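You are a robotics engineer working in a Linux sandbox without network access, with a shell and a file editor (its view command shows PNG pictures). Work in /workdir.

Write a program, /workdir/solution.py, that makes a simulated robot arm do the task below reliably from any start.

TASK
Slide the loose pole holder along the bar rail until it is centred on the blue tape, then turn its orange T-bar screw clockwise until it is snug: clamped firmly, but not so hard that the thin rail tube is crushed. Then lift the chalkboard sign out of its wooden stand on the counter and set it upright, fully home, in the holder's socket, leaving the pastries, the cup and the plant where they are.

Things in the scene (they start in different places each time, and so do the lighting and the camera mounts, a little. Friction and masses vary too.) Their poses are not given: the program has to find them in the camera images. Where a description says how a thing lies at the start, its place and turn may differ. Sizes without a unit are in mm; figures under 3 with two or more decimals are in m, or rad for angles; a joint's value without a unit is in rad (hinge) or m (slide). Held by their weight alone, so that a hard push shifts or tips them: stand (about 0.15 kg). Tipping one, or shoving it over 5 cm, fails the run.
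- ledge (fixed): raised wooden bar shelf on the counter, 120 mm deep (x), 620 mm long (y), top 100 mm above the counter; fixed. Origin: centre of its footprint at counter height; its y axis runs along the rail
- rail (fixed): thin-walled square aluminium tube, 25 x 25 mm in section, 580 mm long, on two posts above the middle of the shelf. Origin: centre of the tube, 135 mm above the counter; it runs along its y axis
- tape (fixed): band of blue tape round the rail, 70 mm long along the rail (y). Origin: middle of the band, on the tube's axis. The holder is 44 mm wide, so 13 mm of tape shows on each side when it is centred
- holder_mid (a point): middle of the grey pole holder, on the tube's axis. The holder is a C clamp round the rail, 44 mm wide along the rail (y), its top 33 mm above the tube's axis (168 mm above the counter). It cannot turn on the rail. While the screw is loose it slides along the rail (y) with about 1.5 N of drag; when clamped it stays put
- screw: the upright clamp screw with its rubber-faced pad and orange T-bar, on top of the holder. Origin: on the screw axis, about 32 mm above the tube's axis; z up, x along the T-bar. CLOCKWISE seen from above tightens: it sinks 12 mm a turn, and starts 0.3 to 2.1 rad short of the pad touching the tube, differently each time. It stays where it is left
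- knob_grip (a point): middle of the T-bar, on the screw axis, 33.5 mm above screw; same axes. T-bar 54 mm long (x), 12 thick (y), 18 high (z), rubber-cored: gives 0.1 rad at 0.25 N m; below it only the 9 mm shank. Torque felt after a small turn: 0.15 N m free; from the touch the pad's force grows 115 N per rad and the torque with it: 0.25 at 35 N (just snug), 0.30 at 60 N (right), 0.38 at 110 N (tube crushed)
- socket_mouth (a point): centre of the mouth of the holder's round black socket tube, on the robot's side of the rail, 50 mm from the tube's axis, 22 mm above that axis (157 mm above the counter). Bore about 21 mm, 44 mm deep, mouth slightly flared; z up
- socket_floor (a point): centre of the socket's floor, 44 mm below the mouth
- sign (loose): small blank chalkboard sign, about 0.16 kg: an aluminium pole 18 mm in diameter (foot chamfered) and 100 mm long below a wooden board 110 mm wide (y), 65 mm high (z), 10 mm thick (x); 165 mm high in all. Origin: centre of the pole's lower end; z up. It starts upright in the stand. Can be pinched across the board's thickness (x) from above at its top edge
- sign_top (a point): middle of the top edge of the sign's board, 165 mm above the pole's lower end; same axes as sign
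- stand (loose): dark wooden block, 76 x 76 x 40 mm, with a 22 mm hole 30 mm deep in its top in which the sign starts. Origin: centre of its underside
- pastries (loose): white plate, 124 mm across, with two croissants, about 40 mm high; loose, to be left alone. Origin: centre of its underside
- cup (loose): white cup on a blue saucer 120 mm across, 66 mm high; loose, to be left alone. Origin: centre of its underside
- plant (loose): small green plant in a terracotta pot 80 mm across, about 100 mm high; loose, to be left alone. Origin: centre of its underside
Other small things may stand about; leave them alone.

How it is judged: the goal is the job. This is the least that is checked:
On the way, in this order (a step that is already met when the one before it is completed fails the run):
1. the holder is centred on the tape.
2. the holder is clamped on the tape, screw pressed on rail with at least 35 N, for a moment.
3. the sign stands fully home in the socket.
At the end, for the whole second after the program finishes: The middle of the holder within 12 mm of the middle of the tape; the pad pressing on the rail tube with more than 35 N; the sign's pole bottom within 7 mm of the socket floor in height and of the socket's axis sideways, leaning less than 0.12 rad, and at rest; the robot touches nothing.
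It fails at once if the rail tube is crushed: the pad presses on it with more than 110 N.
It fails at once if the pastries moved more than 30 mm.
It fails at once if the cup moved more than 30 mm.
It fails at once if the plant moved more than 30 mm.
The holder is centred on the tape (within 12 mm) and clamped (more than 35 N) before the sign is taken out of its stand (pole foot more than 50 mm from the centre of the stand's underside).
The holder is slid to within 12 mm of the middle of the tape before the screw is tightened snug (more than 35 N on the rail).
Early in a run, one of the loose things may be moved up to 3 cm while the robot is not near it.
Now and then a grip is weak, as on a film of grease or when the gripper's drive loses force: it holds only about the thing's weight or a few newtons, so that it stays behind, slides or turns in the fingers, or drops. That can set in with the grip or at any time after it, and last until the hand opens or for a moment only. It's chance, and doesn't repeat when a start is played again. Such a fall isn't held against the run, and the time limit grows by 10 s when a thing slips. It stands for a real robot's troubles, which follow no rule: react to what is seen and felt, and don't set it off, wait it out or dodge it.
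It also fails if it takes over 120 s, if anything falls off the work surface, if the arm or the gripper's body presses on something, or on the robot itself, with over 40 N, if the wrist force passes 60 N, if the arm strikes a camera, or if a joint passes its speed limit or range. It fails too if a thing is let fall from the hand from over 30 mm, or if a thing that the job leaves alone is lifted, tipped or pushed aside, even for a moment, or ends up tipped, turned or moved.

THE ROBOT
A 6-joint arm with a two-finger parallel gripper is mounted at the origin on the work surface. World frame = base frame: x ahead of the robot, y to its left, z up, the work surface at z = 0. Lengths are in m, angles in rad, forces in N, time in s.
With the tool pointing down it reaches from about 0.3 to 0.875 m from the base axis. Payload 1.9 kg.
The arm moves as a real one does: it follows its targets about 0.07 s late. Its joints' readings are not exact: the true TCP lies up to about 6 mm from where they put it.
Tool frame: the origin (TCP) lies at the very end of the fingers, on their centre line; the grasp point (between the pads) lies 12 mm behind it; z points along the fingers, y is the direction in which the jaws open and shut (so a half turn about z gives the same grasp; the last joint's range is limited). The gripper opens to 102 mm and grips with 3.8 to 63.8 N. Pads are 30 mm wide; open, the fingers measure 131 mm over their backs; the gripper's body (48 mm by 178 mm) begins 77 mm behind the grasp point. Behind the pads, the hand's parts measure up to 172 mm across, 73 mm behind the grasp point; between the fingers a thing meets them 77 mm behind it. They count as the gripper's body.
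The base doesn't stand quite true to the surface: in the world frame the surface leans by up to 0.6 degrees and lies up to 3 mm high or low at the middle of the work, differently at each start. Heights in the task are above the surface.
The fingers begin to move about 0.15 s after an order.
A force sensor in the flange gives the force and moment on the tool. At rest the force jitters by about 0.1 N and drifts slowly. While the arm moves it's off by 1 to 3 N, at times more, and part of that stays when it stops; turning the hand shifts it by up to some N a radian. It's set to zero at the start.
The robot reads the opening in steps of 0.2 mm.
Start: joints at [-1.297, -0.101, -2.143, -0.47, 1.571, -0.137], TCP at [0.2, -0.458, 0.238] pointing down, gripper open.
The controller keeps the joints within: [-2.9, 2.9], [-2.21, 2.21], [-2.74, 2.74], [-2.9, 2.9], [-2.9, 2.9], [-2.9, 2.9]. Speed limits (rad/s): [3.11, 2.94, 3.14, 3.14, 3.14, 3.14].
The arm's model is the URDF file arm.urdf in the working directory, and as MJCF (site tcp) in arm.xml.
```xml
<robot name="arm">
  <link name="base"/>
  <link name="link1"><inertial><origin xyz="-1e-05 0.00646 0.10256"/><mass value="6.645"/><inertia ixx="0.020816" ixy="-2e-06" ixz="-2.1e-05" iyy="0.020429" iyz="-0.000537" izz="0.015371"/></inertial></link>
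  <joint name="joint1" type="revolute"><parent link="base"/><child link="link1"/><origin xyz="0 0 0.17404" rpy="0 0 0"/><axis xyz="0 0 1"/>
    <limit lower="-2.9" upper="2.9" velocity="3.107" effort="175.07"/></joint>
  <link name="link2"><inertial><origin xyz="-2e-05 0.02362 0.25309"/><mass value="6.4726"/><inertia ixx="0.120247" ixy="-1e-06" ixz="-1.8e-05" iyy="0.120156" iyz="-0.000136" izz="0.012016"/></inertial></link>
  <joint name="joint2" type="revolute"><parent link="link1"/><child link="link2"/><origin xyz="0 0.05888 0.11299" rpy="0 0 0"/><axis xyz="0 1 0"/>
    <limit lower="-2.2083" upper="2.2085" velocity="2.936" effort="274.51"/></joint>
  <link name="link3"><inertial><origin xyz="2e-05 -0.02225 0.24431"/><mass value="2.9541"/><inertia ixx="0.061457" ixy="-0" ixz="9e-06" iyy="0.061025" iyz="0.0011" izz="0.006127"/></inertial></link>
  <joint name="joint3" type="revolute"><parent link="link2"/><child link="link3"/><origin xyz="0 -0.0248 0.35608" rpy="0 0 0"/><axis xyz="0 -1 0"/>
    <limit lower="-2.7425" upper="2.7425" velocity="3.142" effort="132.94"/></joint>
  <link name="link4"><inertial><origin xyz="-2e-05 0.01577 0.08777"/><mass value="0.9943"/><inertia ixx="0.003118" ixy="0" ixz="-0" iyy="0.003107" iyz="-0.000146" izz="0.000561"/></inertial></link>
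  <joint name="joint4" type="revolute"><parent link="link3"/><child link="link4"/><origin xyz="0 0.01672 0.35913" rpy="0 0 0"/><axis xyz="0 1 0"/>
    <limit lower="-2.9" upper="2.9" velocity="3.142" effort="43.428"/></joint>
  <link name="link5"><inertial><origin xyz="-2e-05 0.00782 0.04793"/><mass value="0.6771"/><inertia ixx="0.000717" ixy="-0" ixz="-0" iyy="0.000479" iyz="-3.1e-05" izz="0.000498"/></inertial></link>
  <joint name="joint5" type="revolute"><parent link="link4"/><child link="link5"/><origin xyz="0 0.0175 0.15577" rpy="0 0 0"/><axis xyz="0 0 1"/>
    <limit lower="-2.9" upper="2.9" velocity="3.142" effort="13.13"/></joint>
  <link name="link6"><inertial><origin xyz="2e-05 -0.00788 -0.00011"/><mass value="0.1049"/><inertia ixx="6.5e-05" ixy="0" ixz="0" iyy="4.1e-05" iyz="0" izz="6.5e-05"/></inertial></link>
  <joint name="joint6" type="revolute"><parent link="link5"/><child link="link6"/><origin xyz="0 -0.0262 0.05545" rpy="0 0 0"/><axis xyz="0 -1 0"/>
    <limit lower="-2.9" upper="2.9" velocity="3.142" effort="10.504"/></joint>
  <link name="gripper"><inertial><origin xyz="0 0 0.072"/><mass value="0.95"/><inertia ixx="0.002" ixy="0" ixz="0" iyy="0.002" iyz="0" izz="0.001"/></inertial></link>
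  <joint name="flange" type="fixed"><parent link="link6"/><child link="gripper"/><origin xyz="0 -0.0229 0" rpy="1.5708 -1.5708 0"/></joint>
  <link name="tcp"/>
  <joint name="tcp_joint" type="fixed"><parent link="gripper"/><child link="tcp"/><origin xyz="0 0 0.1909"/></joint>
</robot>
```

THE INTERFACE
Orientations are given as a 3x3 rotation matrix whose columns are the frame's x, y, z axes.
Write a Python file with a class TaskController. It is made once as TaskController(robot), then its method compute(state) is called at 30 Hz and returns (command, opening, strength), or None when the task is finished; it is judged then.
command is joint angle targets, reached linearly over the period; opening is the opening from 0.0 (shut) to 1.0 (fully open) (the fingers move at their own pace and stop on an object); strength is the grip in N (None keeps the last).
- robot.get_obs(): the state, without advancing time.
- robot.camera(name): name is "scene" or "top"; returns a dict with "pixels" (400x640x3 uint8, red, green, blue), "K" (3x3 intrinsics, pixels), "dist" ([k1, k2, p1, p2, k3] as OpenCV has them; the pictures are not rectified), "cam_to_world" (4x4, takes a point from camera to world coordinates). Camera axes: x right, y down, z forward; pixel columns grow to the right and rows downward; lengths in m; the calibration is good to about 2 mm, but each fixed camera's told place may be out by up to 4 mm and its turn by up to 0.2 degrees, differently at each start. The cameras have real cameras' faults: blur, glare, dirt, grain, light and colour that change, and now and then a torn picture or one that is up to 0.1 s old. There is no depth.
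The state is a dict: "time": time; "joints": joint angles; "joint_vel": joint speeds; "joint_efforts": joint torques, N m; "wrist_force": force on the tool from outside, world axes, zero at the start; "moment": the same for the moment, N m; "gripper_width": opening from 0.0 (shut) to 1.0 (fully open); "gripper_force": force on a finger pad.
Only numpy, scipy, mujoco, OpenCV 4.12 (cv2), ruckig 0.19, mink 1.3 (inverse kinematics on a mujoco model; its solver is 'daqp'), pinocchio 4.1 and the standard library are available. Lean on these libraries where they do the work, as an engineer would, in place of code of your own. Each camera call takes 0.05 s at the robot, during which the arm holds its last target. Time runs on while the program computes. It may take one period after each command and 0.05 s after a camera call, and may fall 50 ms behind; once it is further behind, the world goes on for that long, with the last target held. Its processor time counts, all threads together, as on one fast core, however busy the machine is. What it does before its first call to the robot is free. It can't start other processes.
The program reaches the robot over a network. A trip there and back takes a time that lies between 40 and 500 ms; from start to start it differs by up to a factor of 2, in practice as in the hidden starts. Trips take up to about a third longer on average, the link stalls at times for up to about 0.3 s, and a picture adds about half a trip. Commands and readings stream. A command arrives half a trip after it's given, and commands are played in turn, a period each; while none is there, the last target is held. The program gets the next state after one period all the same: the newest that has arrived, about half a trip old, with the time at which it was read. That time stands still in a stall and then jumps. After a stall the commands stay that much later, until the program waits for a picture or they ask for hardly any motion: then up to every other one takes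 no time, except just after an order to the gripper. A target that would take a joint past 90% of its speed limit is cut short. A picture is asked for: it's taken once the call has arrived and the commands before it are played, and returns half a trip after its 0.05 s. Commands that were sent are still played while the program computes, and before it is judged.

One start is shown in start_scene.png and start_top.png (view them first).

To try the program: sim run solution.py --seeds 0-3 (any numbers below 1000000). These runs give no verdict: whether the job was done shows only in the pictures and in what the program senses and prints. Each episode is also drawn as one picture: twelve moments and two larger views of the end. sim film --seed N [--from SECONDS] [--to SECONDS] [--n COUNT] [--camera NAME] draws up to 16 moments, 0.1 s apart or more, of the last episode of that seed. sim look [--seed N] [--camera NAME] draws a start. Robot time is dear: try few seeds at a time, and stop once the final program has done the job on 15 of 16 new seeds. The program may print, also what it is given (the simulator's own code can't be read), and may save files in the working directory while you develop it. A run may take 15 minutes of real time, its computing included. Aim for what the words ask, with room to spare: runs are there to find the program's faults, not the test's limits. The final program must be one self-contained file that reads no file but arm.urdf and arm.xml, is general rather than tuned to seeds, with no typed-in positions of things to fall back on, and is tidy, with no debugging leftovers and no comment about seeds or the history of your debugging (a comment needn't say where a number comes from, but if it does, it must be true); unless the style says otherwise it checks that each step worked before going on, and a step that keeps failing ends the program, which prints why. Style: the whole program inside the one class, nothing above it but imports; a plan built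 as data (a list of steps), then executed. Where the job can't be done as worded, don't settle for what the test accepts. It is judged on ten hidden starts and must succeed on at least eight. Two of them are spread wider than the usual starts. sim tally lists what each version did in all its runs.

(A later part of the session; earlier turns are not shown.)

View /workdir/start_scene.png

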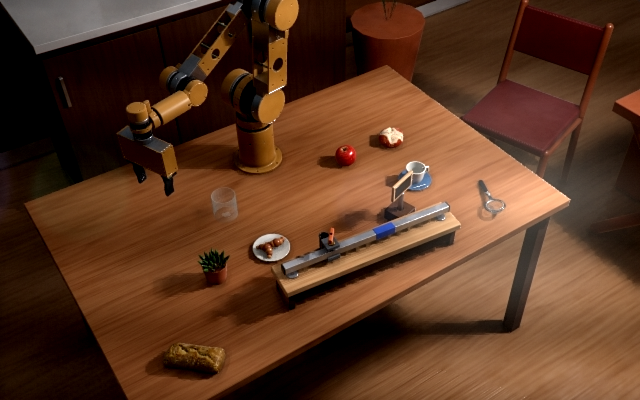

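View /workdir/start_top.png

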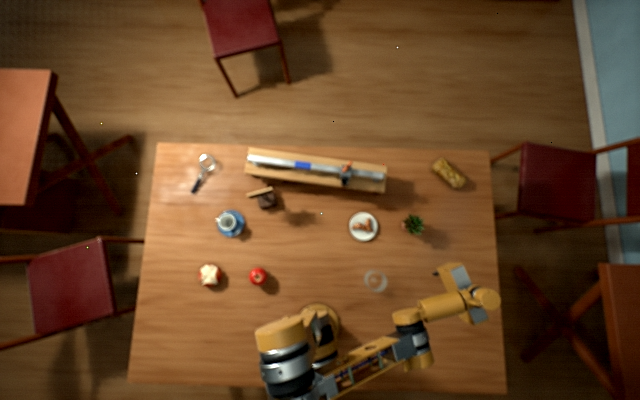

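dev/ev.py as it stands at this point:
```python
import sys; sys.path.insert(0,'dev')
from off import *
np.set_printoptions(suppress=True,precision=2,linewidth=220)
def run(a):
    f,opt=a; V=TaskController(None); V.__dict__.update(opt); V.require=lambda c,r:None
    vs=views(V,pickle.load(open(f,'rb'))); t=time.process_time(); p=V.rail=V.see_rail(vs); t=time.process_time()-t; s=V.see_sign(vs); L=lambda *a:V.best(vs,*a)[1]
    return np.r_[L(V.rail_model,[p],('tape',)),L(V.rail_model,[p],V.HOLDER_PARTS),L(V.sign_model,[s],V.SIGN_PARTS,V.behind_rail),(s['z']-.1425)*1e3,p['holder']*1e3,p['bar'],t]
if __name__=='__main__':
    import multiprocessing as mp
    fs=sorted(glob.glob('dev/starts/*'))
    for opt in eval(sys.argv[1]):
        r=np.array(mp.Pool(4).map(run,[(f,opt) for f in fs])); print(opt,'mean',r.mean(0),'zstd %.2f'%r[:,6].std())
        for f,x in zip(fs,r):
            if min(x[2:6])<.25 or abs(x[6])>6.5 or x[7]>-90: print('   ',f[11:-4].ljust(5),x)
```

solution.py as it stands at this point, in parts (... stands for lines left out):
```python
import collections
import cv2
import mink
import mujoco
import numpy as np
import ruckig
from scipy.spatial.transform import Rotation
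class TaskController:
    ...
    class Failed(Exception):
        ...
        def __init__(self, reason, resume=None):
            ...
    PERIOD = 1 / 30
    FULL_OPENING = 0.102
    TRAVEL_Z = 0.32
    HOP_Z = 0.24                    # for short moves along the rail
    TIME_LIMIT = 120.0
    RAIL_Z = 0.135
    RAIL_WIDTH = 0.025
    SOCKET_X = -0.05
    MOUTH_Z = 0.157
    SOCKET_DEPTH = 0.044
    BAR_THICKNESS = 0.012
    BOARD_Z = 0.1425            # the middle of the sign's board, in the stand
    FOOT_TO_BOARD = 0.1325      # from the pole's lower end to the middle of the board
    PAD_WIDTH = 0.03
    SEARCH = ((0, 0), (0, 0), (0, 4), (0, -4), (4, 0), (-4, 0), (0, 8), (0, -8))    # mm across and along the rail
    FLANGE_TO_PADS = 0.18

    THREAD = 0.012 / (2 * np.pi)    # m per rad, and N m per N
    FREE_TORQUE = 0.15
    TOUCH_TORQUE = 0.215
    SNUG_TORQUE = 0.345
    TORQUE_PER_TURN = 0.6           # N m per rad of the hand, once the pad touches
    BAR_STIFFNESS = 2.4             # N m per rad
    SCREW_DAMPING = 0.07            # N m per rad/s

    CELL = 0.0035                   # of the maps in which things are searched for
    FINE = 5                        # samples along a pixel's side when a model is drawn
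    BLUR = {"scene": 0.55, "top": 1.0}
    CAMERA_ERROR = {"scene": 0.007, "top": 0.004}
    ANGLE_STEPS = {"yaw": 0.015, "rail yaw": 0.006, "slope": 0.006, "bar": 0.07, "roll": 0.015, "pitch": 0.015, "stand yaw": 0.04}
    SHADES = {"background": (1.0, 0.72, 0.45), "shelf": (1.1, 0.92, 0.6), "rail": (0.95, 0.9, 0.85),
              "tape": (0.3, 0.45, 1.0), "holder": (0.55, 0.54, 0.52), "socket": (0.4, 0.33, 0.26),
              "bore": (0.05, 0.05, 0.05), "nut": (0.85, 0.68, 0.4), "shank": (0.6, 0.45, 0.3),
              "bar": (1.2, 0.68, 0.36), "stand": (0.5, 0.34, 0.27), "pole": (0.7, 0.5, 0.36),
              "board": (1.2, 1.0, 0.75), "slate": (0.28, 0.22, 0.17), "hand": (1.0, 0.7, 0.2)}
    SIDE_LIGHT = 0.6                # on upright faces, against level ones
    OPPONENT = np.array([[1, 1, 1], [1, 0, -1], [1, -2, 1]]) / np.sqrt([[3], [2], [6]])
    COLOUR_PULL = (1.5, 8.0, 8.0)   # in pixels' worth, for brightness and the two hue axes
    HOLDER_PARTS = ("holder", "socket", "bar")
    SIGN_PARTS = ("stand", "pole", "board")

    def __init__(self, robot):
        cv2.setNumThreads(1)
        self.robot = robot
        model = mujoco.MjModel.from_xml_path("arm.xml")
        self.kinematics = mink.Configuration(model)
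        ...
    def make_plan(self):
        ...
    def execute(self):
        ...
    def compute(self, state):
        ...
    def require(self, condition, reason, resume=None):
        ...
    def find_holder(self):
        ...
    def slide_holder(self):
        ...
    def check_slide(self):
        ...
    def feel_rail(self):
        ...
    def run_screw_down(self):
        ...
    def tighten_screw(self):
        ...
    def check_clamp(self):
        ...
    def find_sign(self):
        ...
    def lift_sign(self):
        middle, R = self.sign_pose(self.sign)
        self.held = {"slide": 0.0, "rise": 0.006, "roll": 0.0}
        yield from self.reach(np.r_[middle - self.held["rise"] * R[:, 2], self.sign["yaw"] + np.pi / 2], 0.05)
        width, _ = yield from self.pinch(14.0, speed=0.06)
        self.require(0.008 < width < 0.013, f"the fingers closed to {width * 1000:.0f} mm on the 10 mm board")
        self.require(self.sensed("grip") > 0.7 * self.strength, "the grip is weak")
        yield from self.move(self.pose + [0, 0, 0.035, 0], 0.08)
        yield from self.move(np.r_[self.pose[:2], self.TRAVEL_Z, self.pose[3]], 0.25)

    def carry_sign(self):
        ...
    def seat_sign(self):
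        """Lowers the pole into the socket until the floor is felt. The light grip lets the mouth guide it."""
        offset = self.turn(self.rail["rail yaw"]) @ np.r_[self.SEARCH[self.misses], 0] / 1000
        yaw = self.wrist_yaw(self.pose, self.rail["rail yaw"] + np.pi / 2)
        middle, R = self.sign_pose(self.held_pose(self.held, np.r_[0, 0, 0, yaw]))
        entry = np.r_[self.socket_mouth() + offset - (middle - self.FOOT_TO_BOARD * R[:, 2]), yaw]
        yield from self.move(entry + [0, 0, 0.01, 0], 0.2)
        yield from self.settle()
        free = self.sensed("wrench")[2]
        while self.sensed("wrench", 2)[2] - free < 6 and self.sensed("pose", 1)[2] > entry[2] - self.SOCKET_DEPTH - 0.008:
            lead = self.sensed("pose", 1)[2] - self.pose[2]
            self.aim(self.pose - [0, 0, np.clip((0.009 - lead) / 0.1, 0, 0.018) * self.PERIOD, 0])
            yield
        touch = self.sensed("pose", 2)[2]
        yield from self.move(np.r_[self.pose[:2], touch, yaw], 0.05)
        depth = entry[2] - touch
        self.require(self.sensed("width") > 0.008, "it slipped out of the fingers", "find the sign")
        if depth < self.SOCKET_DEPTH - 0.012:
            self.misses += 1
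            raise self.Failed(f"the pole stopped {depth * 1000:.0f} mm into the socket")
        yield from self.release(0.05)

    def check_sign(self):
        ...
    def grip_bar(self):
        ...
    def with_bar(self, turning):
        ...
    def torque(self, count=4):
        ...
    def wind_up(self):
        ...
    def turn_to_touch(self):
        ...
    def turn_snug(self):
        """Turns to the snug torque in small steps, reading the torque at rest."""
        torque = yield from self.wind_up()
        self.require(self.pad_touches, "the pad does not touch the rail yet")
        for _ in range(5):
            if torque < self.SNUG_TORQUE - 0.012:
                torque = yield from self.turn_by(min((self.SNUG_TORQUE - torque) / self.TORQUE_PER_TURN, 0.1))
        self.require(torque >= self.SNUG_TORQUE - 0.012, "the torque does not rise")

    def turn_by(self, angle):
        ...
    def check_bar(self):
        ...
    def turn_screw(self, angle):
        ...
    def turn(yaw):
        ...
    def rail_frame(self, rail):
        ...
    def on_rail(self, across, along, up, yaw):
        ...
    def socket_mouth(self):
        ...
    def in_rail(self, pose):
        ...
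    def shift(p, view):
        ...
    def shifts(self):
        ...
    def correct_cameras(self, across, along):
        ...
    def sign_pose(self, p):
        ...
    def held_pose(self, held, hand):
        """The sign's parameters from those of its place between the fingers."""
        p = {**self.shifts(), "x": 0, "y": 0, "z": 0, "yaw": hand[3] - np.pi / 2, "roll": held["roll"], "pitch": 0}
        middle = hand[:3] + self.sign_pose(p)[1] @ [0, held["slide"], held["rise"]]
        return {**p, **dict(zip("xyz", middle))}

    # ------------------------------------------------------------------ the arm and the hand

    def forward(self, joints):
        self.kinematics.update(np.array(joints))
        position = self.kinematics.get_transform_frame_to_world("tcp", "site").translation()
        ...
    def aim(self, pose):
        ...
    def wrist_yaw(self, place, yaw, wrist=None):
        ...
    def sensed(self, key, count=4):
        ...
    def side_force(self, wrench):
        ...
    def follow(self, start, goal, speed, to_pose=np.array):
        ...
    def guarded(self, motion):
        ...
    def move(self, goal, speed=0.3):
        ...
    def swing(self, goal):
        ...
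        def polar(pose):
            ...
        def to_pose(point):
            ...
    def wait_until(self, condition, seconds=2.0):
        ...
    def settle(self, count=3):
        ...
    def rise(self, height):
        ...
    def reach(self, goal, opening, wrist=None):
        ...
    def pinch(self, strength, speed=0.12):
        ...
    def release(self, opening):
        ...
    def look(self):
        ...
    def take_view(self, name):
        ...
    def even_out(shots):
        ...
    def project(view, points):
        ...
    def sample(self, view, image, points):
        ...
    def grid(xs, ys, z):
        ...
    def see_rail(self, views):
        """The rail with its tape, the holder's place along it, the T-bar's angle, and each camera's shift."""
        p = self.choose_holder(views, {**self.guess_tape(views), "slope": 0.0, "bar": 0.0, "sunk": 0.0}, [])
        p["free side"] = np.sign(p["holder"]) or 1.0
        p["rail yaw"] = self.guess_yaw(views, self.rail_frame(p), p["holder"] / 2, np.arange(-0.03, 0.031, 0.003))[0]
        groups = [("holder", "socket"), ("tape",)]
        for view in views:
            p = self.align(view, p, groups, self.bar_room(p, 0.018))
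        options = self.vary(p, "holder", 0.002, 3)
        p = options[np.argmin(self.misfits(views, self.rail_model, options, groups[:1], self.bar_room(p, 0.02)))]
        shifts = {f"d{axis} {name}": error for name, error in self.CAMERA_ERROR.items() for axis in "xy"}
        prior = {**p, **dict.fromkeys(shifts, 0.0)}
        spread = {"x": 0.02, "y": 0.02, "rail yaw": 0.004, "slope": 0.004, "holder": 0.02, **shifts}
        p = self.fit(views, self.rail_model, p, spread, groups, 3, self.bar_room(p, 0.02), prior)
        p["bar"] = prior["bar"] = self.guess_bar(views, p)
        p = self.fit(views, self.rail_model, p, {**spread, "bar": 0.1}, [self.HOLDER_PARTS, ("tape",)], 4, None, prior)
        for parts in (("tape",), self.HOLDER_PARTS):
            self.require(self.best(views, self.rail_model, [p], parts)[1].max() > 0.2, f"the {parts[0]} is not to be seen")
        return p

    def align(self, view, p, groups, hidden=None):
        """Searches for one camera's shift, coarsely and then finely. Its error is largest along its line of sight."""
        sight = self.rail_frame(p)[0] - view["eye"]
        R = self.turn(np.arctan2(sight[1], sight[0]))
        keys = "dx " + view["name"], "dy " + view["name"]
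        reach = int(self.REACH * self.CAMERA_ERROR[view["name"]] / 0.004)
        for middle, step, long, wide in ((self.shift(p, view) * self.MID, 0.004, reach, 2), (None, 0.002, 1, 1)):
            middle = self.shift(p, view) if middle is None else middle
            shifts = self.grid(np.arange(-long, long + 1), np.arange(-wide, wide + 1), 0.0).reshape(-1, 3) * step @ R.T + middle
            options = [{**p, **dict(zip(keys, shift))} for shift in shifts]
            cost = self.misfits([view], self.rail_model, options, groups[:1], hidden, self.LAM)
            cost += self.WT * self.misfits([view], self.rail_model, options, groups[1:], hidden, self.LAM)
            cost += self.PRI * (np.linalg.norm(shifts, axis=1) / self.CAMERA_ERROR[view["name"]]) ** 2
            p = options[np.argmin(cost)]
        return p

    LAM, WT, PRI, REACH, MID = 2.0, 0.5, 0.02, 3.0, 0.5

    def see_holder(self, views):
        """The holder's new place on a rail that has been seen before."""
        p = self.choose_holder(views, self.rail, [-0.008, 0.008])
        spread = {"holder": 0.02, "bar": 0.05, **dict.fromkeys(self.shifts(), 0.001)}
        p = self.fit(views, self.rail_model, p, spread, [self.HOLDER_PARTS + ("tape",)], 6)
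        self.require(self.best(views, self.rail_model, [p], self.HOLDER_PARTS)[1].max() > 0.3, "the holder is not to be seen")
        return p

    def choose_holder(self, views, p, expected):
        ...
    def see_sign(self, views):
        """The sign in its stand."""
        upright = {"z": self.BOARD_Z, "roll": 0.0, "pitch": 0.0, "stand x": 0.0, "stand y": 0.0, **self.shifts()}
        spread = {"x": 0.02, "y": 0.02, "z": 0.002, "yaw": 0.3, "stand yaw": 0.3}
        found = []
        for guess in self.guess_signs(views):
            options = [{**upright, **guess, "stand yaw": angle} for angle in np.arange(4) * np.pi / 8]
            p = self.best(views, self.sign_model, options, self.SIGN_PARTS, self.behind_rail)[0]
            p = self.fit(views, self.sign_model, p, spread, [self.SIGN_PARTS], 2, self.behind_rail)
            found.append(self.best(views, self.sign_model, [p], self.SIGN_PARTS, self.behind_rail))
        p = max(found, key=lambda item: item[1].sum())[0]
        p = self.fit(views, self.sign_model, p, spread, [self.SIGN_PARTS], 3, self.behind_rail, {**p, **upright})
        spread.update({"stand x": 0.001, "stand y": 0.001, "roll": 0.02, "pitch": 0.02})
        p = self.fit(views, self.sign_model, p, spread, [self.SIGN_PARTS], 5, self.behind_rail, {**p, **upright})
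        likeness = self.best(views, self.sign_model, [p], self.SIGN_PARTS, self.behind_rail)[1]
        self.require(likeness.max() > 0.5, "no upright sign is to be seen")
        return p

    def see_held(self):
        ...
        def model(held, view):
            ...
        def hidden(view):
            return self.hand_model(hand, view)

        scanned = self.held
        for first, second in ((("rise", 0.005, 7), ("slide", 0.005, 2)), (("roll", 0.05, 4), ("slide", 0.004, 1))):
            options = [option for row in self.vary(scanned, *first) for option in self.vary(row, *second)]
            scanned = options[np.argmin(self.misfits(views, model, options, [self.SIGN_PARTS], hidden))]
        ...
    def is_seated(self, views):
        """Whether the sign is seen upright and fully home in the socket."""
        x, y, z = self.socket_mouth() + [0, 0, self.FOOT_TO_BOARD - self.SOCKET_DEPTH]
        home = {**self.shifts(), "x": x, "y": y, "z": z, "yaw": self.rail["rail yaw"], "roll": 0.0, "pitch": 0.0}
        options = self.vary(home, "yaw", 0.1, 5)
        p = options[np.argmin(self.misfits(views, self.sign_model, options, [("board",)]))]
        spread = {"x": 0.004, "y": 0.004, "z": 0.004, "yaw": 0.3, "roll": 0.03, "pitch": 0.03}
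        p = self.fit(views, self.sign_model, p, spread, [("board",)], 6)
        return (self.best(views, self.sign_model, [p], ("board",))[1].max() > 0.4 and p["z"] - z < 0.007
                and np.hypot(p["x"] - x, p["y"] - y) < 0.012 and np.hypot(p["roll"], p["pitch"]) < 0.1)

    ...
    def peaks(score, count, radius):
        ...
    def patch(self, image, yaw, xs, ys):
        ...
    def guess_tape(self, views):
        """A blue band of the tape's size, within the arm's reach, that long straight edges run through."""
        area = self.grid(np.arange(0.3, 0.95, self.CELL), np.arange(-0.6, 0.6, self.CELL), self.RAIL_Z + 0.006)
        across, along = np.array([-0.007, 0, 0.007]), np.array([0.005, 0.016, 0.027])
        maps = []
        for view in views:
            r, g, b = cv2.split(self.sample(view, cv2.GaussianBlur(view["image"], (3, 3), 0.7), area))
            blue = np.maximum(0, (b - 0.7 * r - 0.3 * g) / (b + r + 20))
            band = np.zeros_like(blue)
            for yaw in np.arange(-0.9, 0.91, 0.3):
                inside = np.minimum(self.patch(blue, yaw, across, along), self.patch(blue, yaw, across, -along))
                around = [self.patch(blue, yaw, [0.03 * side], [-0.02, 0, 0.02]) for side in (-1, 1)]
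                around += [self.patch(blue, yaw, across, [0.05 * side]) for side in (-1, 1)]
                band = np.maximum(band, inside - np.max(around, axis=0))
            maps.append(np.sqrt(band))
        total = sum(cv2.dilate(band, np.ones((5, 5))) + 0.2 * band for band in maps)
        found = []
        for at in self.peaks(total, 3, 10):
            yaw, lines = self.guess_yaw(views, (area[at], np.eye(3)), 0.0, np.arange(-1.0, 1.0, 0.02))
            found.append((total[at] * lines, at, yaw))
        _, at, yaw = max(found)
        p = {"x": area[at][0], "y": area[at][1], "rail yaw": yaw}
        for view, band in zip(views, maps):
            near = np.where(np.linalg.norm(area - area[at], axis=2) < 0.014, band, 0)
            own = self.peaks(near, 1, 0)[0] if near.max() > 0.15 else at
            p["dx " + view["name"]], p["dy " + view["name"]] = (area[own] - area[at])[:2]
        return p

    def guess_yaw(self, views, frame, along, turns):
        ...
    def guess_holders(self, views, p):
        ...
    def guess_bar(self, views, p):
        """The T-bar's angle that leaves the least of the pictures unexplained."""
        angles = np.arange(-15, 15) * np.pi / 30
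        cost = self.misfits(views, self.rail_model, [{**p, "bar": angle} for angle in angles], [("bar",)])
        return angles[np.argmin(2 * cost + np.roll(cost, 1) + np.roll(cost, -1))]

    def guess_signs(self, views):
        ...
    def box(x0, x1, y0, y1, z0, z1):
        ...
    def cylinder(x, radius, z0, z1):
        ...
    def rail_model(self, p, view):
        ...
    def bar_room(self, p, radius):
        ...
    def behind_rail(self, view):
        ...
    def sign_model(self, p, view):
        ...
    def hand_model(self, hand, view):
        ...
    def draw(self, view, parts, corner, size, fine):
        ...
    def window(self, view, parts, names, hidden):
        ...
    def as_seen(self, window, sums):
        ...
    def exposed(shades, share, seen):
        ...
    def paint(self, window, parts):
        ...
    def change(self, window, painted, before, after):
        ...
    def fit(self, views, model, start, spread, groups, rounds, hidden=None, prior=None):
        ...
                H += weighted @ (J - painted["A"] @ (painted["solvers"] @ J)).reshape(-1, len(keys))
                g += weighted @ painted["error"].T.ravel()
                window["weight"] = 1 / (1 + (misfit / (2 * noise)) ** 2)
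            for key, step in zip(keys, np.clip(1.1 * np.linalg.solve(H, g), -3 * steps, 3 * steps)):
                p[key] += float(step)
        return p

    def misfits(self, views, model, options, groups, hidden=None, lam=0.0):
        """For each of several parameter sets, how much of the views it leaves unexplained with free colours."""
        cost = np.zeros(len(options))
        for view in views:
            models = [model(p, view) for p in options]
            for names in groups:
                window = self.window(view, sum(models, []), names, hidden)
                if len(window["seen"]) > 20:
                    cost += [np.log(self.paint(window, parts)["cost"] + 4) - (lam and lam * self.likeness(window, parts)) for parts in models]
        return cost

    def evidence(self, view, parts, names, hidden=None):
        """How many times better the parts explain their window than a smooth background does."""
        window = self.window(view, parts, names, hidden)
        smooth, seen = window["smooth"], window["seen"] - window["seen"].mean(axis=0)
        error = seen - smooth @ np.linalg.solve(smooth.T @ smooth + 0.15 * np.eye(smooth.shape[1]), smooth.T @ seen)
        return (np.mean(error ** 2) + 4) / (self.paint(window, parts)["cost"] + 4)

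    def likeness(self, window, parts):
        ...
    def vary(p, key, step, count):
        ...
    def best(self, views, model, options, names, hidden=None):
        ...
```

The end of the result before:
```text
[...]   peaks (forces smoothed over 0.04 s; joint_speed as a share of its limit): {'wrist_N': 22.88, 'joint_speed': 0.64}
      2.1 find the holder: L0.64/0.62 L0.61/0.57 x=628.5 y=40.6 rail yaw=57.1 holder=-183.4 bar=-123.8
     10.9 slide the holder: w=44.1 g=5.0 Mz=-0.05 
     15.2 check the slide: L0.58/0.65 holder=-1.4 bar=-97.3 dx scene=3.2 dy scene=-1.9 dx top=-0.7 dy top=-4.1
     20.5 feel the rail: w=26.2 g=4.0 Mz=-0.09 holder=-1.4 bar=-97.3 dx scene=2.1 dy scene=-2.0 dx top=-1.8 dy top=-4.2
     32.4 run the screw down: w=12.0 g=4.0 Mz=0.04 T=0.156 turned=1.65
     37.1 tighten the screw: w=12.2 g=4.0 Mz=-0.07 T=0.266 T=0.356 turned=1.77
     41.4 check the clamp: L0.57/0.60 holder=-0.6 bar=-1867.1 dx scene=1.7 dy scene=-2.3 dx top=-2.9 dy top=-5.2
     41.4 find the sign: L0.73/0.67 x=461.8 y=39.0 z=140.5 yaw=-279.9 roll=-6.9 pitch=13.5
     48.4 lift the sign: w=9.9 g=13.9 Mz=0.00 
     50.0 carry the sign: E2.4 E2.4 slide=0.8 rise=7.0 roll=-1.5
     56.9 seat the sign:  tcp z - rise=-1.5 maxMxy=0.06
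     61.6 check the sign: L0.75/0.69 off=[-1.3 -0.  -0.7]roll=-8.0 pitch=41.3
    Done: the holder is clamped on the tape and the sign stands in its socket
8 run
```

```bash
cd /workdir && cat > dev/weak.py <<'E'
import pickle,glob,sys,numpy as np
for f in sys.argv[1:] or sorted(glob.glob('dev/runs/*.pkl')):
    D=pickle.load(open(f,'rb')); L=D['log']
    op=np.array([l['op'] for l in L]); g=np.array([l['gripper_force'] for l in L]); w=np.array([l['gripper_width'] for l in L])*102; t=np.array([l['time'] for l in L])
    e=np.diff(np.r_[0,op==0,0].astype(int)); out=[]
    for a,b in zip(np.flatnonzero(e>0),np.flatnonzero(e<0)):
        if b-a>25:
            s=g[a+22:b]; out.append('%s:%.0f-%.0f'%(L[min(b-1,a+22)]['tag'].split()[0],s.min(),s.max()))
    print(f[9:-4],' '.join(out))
E
python3 dev/weak.py; grep -n -i -e slip -e weak -e "limit" dev/all.txt | grep -v peaks | head; sim --help | head -40
```

```text
r0 slide:5-5 grip:4-30 lift:14-14
r1 slide:5-5 slide:5-5 grip:4-30 lift:14-14
r10 slide:5-5 run:4-30 tighten:4-30 lift:14-14
r100 slide:5-5 run:4-30 tighten:4-30 lift:14-14
r101 slide:5-5 run:4-30 tighten:4-30 lift:14-15
r102 slide:5-5 run:4-30 tighten:4-30 lift:14-14
r103 slide:5-5 run:4-30 tighten:4-30 lift:14-14
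r104 slide:5-5 run:4-30 tighten:4-30 lift:14-14
r105 slide:5-5 run:4-30 tighten:30-30 lift:12-14
r106 slide:5-5 run:4-30 tighten:4-30 lift:14-14
r107 slide:5-5 run:4-30 tighten:4-30 lift:14-14
r11 slide:5-5 run:29-30 tighten:30-30 lift:14-14
r12 slide:5-5 run:4-30 tighten:4-30 lift:14-14
r2 slide:5-5 grip:4-30 lift:14-14
r3 slide:5-5 grip:4-30 lift:14-14
r4 slide:5-5 run:4-30 tighten:4-30 lift:14-14
r5 slide:5-5 run:4-30 tighten:4-30 lift:14-14
r6 slide:5-5 run:4-30 tighten:4-30 lift:14-14
r7 slide:5-5 run:4-30 tighten:4-30 lift:14-14
r8 slide:5-5 run:4-30 tighten:4-30 lift:14-14
r9 slide:5-5 run:4-30 tighten:4-30 lift:14-14
usage: sim [-h] {run,look,film,tally} ...

positional arguments:
  {run,look,film,tally}

options:
  -h, --help            show this help message and exit
```

```bash
cd /workdir && export OMP_NUM_THREADS=1 OPENBLAS_NUM_THREADS=1 && time python3 dev/ev.py "[dict(LAM=4,WT=.5),dict(LAM=6,WT=.4)]"
```

```text
{'LAM': 4, 'WT': 0.5} mean [   0.51    0.69    0.51    0.55    0.73    0.7     0.96 -180.09   -0.41    2.64] zstd 2.57
    s11   [   0.34    0.55    0.55    0.52    0.83    0.15    1.51 -230.83   -0.28    2.57]
    s12   [   0.08    0.5     0.39    0.47    0.65    0.73   -7.3  -266.47   -0.51    2.63]
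    s212  [   0.69    0.34    0.43    0.36    0.79    0.77    7.55 -121.3    -1.02    2.64]
    s215  [   0.48    0.63    0.6     0.5     0.76    0.68    8.14 -229.57   -0.16    2.6 ]
    s219  [   0.      0.77    0.22    0.6     0.69    0.72    1.15 -197.81    0.05    2.63]
{'LAM': 6, 'WT': 0.4} mean [   0.51    0.69    0.51    0.55    0.74    0.7     0.99 -180.05   -0.41    2.59] zstd 2.56
    s11   [   0.34    0.55    0.55    0.52    0.83    0.15    1.51 -230.83   -0.28    2.55]
    s12   [   0.08    0.5     0.39    0.47    0.65    0.73   -7.3  -266.47   -0.51    2.64]
    s212  [   0.69    0.33    0.42    0.36    0.79    0.77    7.35 -121.09   -1.03    2.6 ]
    s215  [   0.48    0.63    0.6     0.5     0.76    0.68    8.14 -229.57   -0.16    2.59]
    s219  [   0.      0.77    0.22    0.6     0.69    0.72    1.15 -197.81    0.05    2.56]

real	1m31.926s
user	5m56.921s
sys	0m4.988s
```

```bash
cd /workdir && cp solution.py dev/v4.py && python3 - <<'E'
s=open('solution.py').read()
def rep(a,b):
    global s
    assert s.count(a)==1,(s.count(a),a)
    s=s.replace(a,b)

# align
a=s.index('    def align(self'); b=s.index('    def see_holder')
s=s[:a]+'''    def align(self, view, p, hidden=None):
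        """Searches for one camera's shift, coarsely and then finely. Its error is largest along its line of sight."""
        sight = self.rail_frame(p)[0] - view["eye"]
        R = self.turn(np.arctan2(sight[1], sight[0]))
        keys = "dx " + view["name"], "dy " + view["name"]
        error, middle = self.CAMERA_ERROR[view["name"]], self.shift(p, view) / 2
        for step, long, wide in ((0.004, int(3 * error / 0.004), 2), (0.002, 1, 1)):
            cells = self.grid(np.arange(-long, long + 1), np.arange(-wide, wide + 1), 0.0).reshape(-1, 3)
            shifts = middle + step * cells @ R.T
            options = [{**p, **dict(zip(keys, shift))} for shift in shifts]
            holder, tape = (self.misfits([view], self.rail_model, options, parts, hidden, trust=5.0)
                            for parts in (self.HOLDER_BODY, self.TAPE))
            winner = np.argmin(holder + 0.5 * tape + 0.02 * (np.linalg.norm(shifts, axis=1) / error) ** 2)
            middle = shifts[winner]
        return options[winner]

'''+s[b:]
rep('''        groups = [("holder", "socket"), ("tape",)]
        for view in views:
            p = self.align(view, p, groups, self.bar_room(p, 0.018))
''','''        for view in views:
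            p = self.align(view, p, self.bar_room(p, 0.018))
''')
rep('options, groups[:1], self.bar_room(p, 0.02)))]','options, self.HOLDER_BODY, self.bar_room(p, 0.02)))]')
rep('p, spread, groups, 3, self.bar_room(p, 0.02), prior)','p, spread, [self.HOLDER_BODY, self.TAPE], 3, self.bar_room(p, 0.02), prior)')
rep('[self.HOLDER_PARTS, ("tape",)], 4, None, prior)','[self.HOLDER_PARTS, self.TAPE], 4, None, prior)')
rep('''        for parts in (("tape",), self.HOLDER_PARTS):
            self.require(self.best(views, self.rail_model, [p], parts)[1].max() > 0.2, f"the {parts[0]} is not to be seen")
''','''        for parts in (self.TAPE, self.HOLDER_PARTS):
            self.require(self.match(views, self.rail_model, p, parts) > 0.2, f"the {parts[0]} is not to be seen")
''')
rep('''        """The holder's new place on a rail that has been seen before."""
        p = self.choose_holder(views, self.rail, [-0.008, 0.008])
''','''        """The holder's new place on a rail that has been seen before. A camera that disagrees is aligned anew."""
        p = self.choose_holder(views, self.rail, [-0.008, 0.008])
        for view in views:
            if self.match([view], self.rail_model, p, self.HOLDER_PARTS) < 0.25:
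                aligned = self.align(view, p)
                p = aligned if self.match([view], self.rail_model, aligned, self.HOLDER_PARTS) > 0.35 else p
''')
rep('[self.HOLDER_PARTS + ("tape",)], 6)','[self.HOLDER_PARTS + self.TAPE], 6)')
rep('self.best(views, self.rail_model, [p], self.HOLDER_PARTS)[1].max() > 0.3','self.match(views, self.rail_model, p, self.HOLDER_PARTS) > 0.3')
rep('''    HOLDER_PARTS = ("holder", "socket", "bar")
''','''    TAPE = ("tape",)
    HOLDER_BODY = ("holder", "socket")
    HOLDER_PARTS = ("holder", "socket", "bar")
''')
a=s.index('    def misfits(self'); b=s.index('    def evidence')
s=s[:a]+'''    def misfits(self, views, model, options, names, hidden=None, trust=0.0):
        """For each of several parameter sets, how much of the views it leaves unexplained with free colours.
        `trust` weighs in its likeness in the usual colours."""
        cost = np.zeros(len(options))
        for view in views:
            models = [model(p, view) for p in options]
            window = self.window(view, sum(models, []), names, hidden)
            if len(window["seen"]) > 20:
                cost += [np.log(self.paint(window, parts)["cost"] + 4) for parts in models]
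                if trust:
                    cost -= [trust * self.likeness(window, parts) for parts in models]
        return cost

'''+s[b:]
rep('options, [self.SIGN_PARTS], hidden))]','options, self.SIGN_PARTS, hidden))]')
rep('options, [("board",)]))]','options, ("board",)))]')
rep('for angle in angles], [("bar",)])','for angle in angles], ("bar",))')
s=s.rstrip('\n')+'''

    def match(self, views, model, p, names, hidden=None):
        """The model's likeness to the view that shows it best."""
        return self.best(views, model, [p], names, hidden)[1].max()
'''
rep('self.best(views, self.sign_model, [p], ("board",))[1].max() > 0.4','self.match(views, self.sign_model, p, ("board",)) > 0.4')

# sign at its known height
rep('''        spread = {"x": 0.02, "y": 0.02, "z": 0.002, "yaw": 0.3, "stand yaw": 0.3}
''','''        spread = {"x": 0.02, "y": 0.02, "yaw": 0.3, "stand yaw": 0.3}
        spread.update({key: self.CAMERA_ERROR_LEFT[key[3:]] for key in self.shifts()})
''')
rep('''        likeness = self.best(views, self.sign_model, [p], self.SIGN_PARTS, self.behind_rail)[1]
        self.require(likeness.max() > 0.5, "no upright sign is to be seen")
''','''        likeness = self.match(views, self.sign_model, p, self.SIGN_PARTS, self.behind_rail)
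        self.require(likeness > 0.5, "no upright sign is to be seen")
''')
rep('''    CAMERA_ERROR = {"scene": 0.007, "top": 0.004}
''','''    CAMERA_ERROR = {"scene": 0.007, "top": 0.004}
    CAMERA_ERROR_LEFT = {"scene": 0.003, "top": 0.0012}     # once calibrated by touch
''')

# screw
rep('''        for _ in range(5):
            if torque < self.SNUG_TORQUE - 0.012:
                torque = yield from self.turn_by(min((self.SNUG_TORQUE - torque) / self.TORQUE_PER_TURN, 0.1))
''','''        for _ in range(8):
            if torque < self.SNUG_TORQUE - 0.012:
                torque = yield from self.turn_by(min(0.65 * (self.SNUG_TORQUE - torque) / self.TORQUE_PER_TURN, 0.06))
''')

# sign grip, lift check, seating
rep('"rise": 0.006, "roll": 0.0}','"rise": self.GRIP_DEPTH - 0.0325, "roll": 0.0}')
rep('''    PAD_WIDTH = 0.03
''','''    GRIP_DEPTH = 0.048          # of the fingertips below the board's top edge
    PAD_WIDTH = 0.03
''')
rep('''        middle, R = self.sign_pose(self.held_pose(self.held, np.r_[0, 0, 0, yaw]))
        entry = np.r_[self.socket_mouth() + offset - (middle - self.FOOT_TO_BOARD * R[:, 2]), yaw]
''','''        entry, upright = (np.r_[self.socket_mouth() + offset - self.foot(held, yaw), yaw]
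                          for held in (self.held, {**self.held, "roll": 0.0}))
''')
rep('''            self.aim(self.pose - [0, 0, np.clip((0.009 - lead) / 0.1, 0, 0.018) * self.PERIOD, 0])
''','''            z = self.pose[2] - np.clip((0.009 - lead) / 0.1, 0, 0.018) * self.PERIOD
            righted = np.clip((entry[2] - z - 0.009) / 0.016, 0, 1)
            self.aim(np.r_[entry[:2] + righted * (upright - entry)[:2], z, yaw])
''')
rep('''        """Lowers the pole into the socket until the floor is felt. The light grip lets the mouth guide it."""
''','''        """Lowers the pole into the socket until the floor is felt. The light grip lets the mouth guide it, and
        lets a sign that hangs askew be righted once its foot is in."""
''')
rep('if depth < self.SOCKET_DEPTH - 0.012:','if depth < self.SOCKET_DEPTH / 2:')
rep('''        return {**p, **dict(zip("xyz", middle))}
''','''        return {**p, **dict(zip("xyz", middle))}

    def foot(self, held, yaw):
        """From the fingertips to the lower end of the pole that they hold."""
        middle, R = self.sign_pose(self.held_pose(held, np.r_[0, 0, 0, yaw]))
        return middle - self.FOOT_TO_BOARD * R[:, 2]
''')
open('solution.py','w').write(s)
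E
export OMP_NUM_THREADS=1 OPENBLAS_NUM_THREADS=1; python3 dev/ev.py "[{}]"; python3 dev/off.py dev/starts/s1[0-2].pkl dev/starts/s10[0-7].pkl dev/starts/s21[259].pkl | cut -c1-220; cat dev/replay.py dev/held.py
```

```text
{} mean [   0.51    0.69    0.51    0.55    0.74    0.7     0.   -180.07   -0.41    2.62] zstd 0.00
    s11   [   0.34    0.55    0.55    0.52    0.83   -0.05    0.   -230.83   -0.28    2.54]
    s219  [   0.      0.77    0.22    0.6     0.69    0.73    0.   -197.81    0.05    2.56]
/s10 2.6s 1.1s x=619.6 y=-35.3 rail yaw=-85.5 slope=-3.2 holder=-135.2 bar=-173.8 dx scene=5.1 dy scene=1.6 [0.56 0.83][0.47 0.63] | x=477 y=288 z=142 yaw=854 roll=9 pitch=22 [0.35 0.66]
/s11 2.6s 1.1s x=515.2 y=49.7 rail yaw=-110.5 slope=1.4 holder=-230.8 bar=-275.8 dx scene=1.8 dy scene=-2.0 [0.34 0.55][0.55 0.52] | x=368 y=237 z=142 yaw=-23 roll=-17 pitch=9 [ 0.83 -0.05]
/s12 2.6s 1.2s x=682.0 y=183.1 rail yaw=-69.2 slope=25.6 holder=-266.5 bar=-506.0 dx scene=3.1 dy scene=-1.3 [0.08 0.5 ][0.39 0.47] | x=393 y=-187 z=142 yaw=171 roll=-16 pitch=30 [0.65 0.73]
s100 2.6s 1.0s x=558.9 y=221.4 rail yaw=-113.6 slope=-4.8 holder=-137.1 bar=-191.6 dx scene=3.2 dy scene=6.5 [0.71 0.51][0.53 0.53] | x=443 y=190 z=142 yaw=-325 roll=7 pitch=22 [0.75 0.67]
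s101 2.7s 1.1s x=660.5 y=135.4 rail yaw=20.5 slope=-0.6 holder=-181.4 bar=-628.6 dx scene=0.5 dy scene=0.4 [0.3  0.92][0.55 0.58] | x=530 y=154 z=142 yaw=299 roll=-14 pitch=-11 [0.74 0.85]
s102 2.7s 1.0s x=666.9 y=89.7 rail yaw=-43.4 slope=5.7 holder=-267.0 bar=-238.3 dx scene=-6.8 dy scene=0.2 [0.59 0.86][0.59 0.74] | x=543 y=141 z=142 yaw=581 roll=-6 pitch=9 [0.9  0.83]
s103 2.6s 1.2s x=615.6 y=188.6 rail yaw=90.4 slope=0.5 holder=-196.8 bar=-761.8 dx scene=8.5 dy scene=-10.6 [0.33 0.55][0.57 0.43] | x=469 y=-279 z=142 yaw=-151 roll=-0 pitch=14 [0.85 0.7 ]
s104 2.6s 1.2s x=681.2 y=163.9 rail yaw=-83.5 slope=-4.3 holder=-244.5 bar=-458.4 dx scene=9.3 dy scene=-3.7 [0.63 0.87][0.59 0.64] | x=517 y=-295 z=142 yaw=-527 roll=-5 pitch=21 [0.73 0.75]
s105 2.6s 1.1s x=652.6 y=81.6 rail yaw=2.0 slope=-6.6 holder=-183.2 bar=-740.6 dx scene=-10.1 dy scene=-2.4 [0.44 0.86][0.57 0.66] | x=473 y=-232 z=142 yaw=-209 roll=-5 pitch=18 [0.8  0.74]
s106 2.5s 1.0s x=563.3 y=104.1 rail yaw=-5.8 slope=3.6 holder=-149.1 bar=26.0 dx scene=-1.0 dy scene=3.5 [0.39 0.54][0.49 0.56] | x=449 y=-142 z=142 yaw=-147 roll=13 pitch=8 [0.69 0.68]
s107 2.6s 1.1s x=628.3 y=40.8 rail yaw=55.6 slope=2.3 holder=-183.4 bar=-122.2 dx scene=2.7 dy scene=1.8 [0.65 0.62][0.61 0.56] | x=461 y=35 z=142 yaw=-285 roll=-5 pitch=11 [0.74 0.67]
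s212 2.7s 1.1s x=671.9 y=111.9 rail yaw=66.2 slope=1.0 holder=-121.1 bar=-1028.8 dx scene=2.0 dy scene=4.7 [0.69 0.33][0.42 0.36] | x=398 y=-156 z=142 yaw=275 roll=-20 pitch=26 [0.79 0.76]
s215 2.7s 1.2s x=670.7 y=163.3 rail yaw=80.7 slope=-4.5 holder=-229.6 bar=-156.2 dx scene=8.1 dy scene=5.8 [0.48 0.63][0.6 0.5] | x=457 y=-253 z=142 yaw=502 roll=-7 pitch=23 [0.77 0.72]
s219 2.6s 1.2s x=573.6 y=149.2 rail yaw=113.2 slope=-0.8 holder=-197.8 bar=55.0 dx scene=4.3 dy scene=-0.8 [0.   0.77][0.22 0.6 ] | x=373 y=-271 z=142 yaw=-76 roll=1 pitch=9 [0.69 0.73]
import sys; sys.path.insert(0,'dev')
from off import *
np.set_printoptions(suppress=True,precision=1,linewidth=220)
def run(a):
    f,opt=a
    D=pickle.load(open(f,'rb')); V=TaskController(None); V.__dict__.update(opt); V.require=lambda c,r: c or print(f,r)
    ev={}
    for e in D['events']: ev.setdefault(e[0],e)
    S=lambda t:[c for c in D['shots'] if c['tag']==t and c['time']<=ev[t][2]]
    vs=views(V,S('find the holder')); V.rail=V.see_rail(vs); L=lambda *a:V.best(vs,*a)[1]
    l=[L(V.rail_model,[V.rail],('tape',)),L(V.rail_model,[V.rail],V.HOLDER_PARTS)]
    R=ev['check the clamp'][3]; barerr=(V.rail['bar']-ev['feel the rail'][3]['bar']+1.57)%3.1416-1.57
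    V.rail=V.see_holder(views(V,S('check the slide')))
    V.rail.update(bar=R['bar'],sunk=R['sunk']); vs=views(V,S('check the clamp')); V.rail=V.see_holder(vs); l.append(L(V.rail_model,[V.rail],V.HOLDER_PARTS))
    felt=np.array([R['x'],R['y'],.135])+V.turn(R['rail yaw'])[:,1]*R['holder']; d=V.in_rail(felt); V.correct_cameras(d[0],d[1]-V.rail['holder'])
    s=V.see_sign(vs); l.append(L(V.sign_model,[s],V.SIGN_PARTS,V.behind_rail))
    sh=S('carry the sign'); V.robot=Fake(sh); V.history.append({'pose':sh[0]['pose']}); V.held=dict(slide=0,rise=.006,roll=0); h=V.see_held(); dbg=V.dbg
    g=[x['cmd'] for x in D['log'] if x['tag']=='lift the sign' and x['gripper_force']>5][0]
    yaw=g[3]-np.pi/2; dy=(np.array([s['x'],s['y'],0])-g[:3])@V.turn(yaw)[:,1]*np.sign(np.cos(yaw-(sh[0]['pose'][3]-np.pi/2))+9)
    vs=views(V,S('check the sign')); V.see_seated(vs); off=np.array([V.sign[k] for k in 'xyz'])-V.socket_mouth()-[0,0,.0885]; l.append(L(V.sign_model,[V.sign],('board',)))
    return np.r_[V.rail['holder']*1e3,(s['z']-.1425)*1e3,s['pitch']*100,(h['slide']-dy)*1e3,h['roll']*100,off*1e3,np.concatenate(l)*10,dbg[1:]]
if __name__=='__main__':
    import multiprocessing as mp
    fs=[f for f in sorted(glob.glob('dev/runs/*')) if f[9:-4] not in('r0','r1','r2','r3')]
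    for opt in eval(sys.argv[1]):
        r=np.array(mp.Pool(4).map(run,[(f,opt) for f in fs])); print(opt,'holder signz pitch slide roll off3 | likeness x5 | evid')
        if len(sys.argv)>2:
            for f,x in zip(fs,r): print(f[9:-4].ljust(5),x)
        print('mean ',r.mean(0)); print('std  ',r.std(0))
import sys; sys.path.insert(0,'dev')
from off import *
ims=[]
for f in sys.argv[1:]:
    D=pickle.load(open(f,'rb')); V=TaskController(None)
    ev=[e for e in D['events'] if e[0]=='carry the sign']
    sh=[c for c in D['shots'] if c['tag']=='carry the sign'][:2]
    if not ev or not sh: continue
    V.rail=ev[0][3]; hand=sh[0]['pose']; V.history.append({'pose':hand}); V.robot=Fake(sh)
    V.best=lambda *a:(None,np.ones(1))
    out=[]
    for h0 in ((0,.006,0),(.008,.026,0),(-.006,-.01,.15)):
        V.held=dict(zip(('slide','rise','roll'),h0)); held=V.see_held(); out.append(np.round(np.array(list(held.values()))*1e3,1).tolist())
        if len(out)==1: H=held
    v=views(V,sh)[0]
    m=lambda h,view:V.sign_model(V.held_pose(h,hand),view); hid=lambda view:V.hand_model(hand,view)
    w=V.window(v,m(H,v),V.SIGN_PARTS,hid); c=V.paint(w,m(H,v))['cost']; c0=V.paint(w,m({**H,'slide':.5},v))['cost']
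    far=[]
    for dz in (.08,.15):
        h2=hand+[0,dz*1.5,0,0]; m2=V.sign_model(V.held_pose(H,h2),v); w=V.window(v,m2,V.SIGN_PARTS,None); far.append(round(V.paint(w,m({**H,'slide':.9},v))['cost']/V.paint(w,m2)['cost'],1))
    print(f,out,'ratio %.1f'%(c0/c),far)
    ims.append(overlay(V,v,m(H,v)+hid(v),hand[:3]-[0,0,.06],26,42,6))
sheet(ims,6,'dev/z.png')
```

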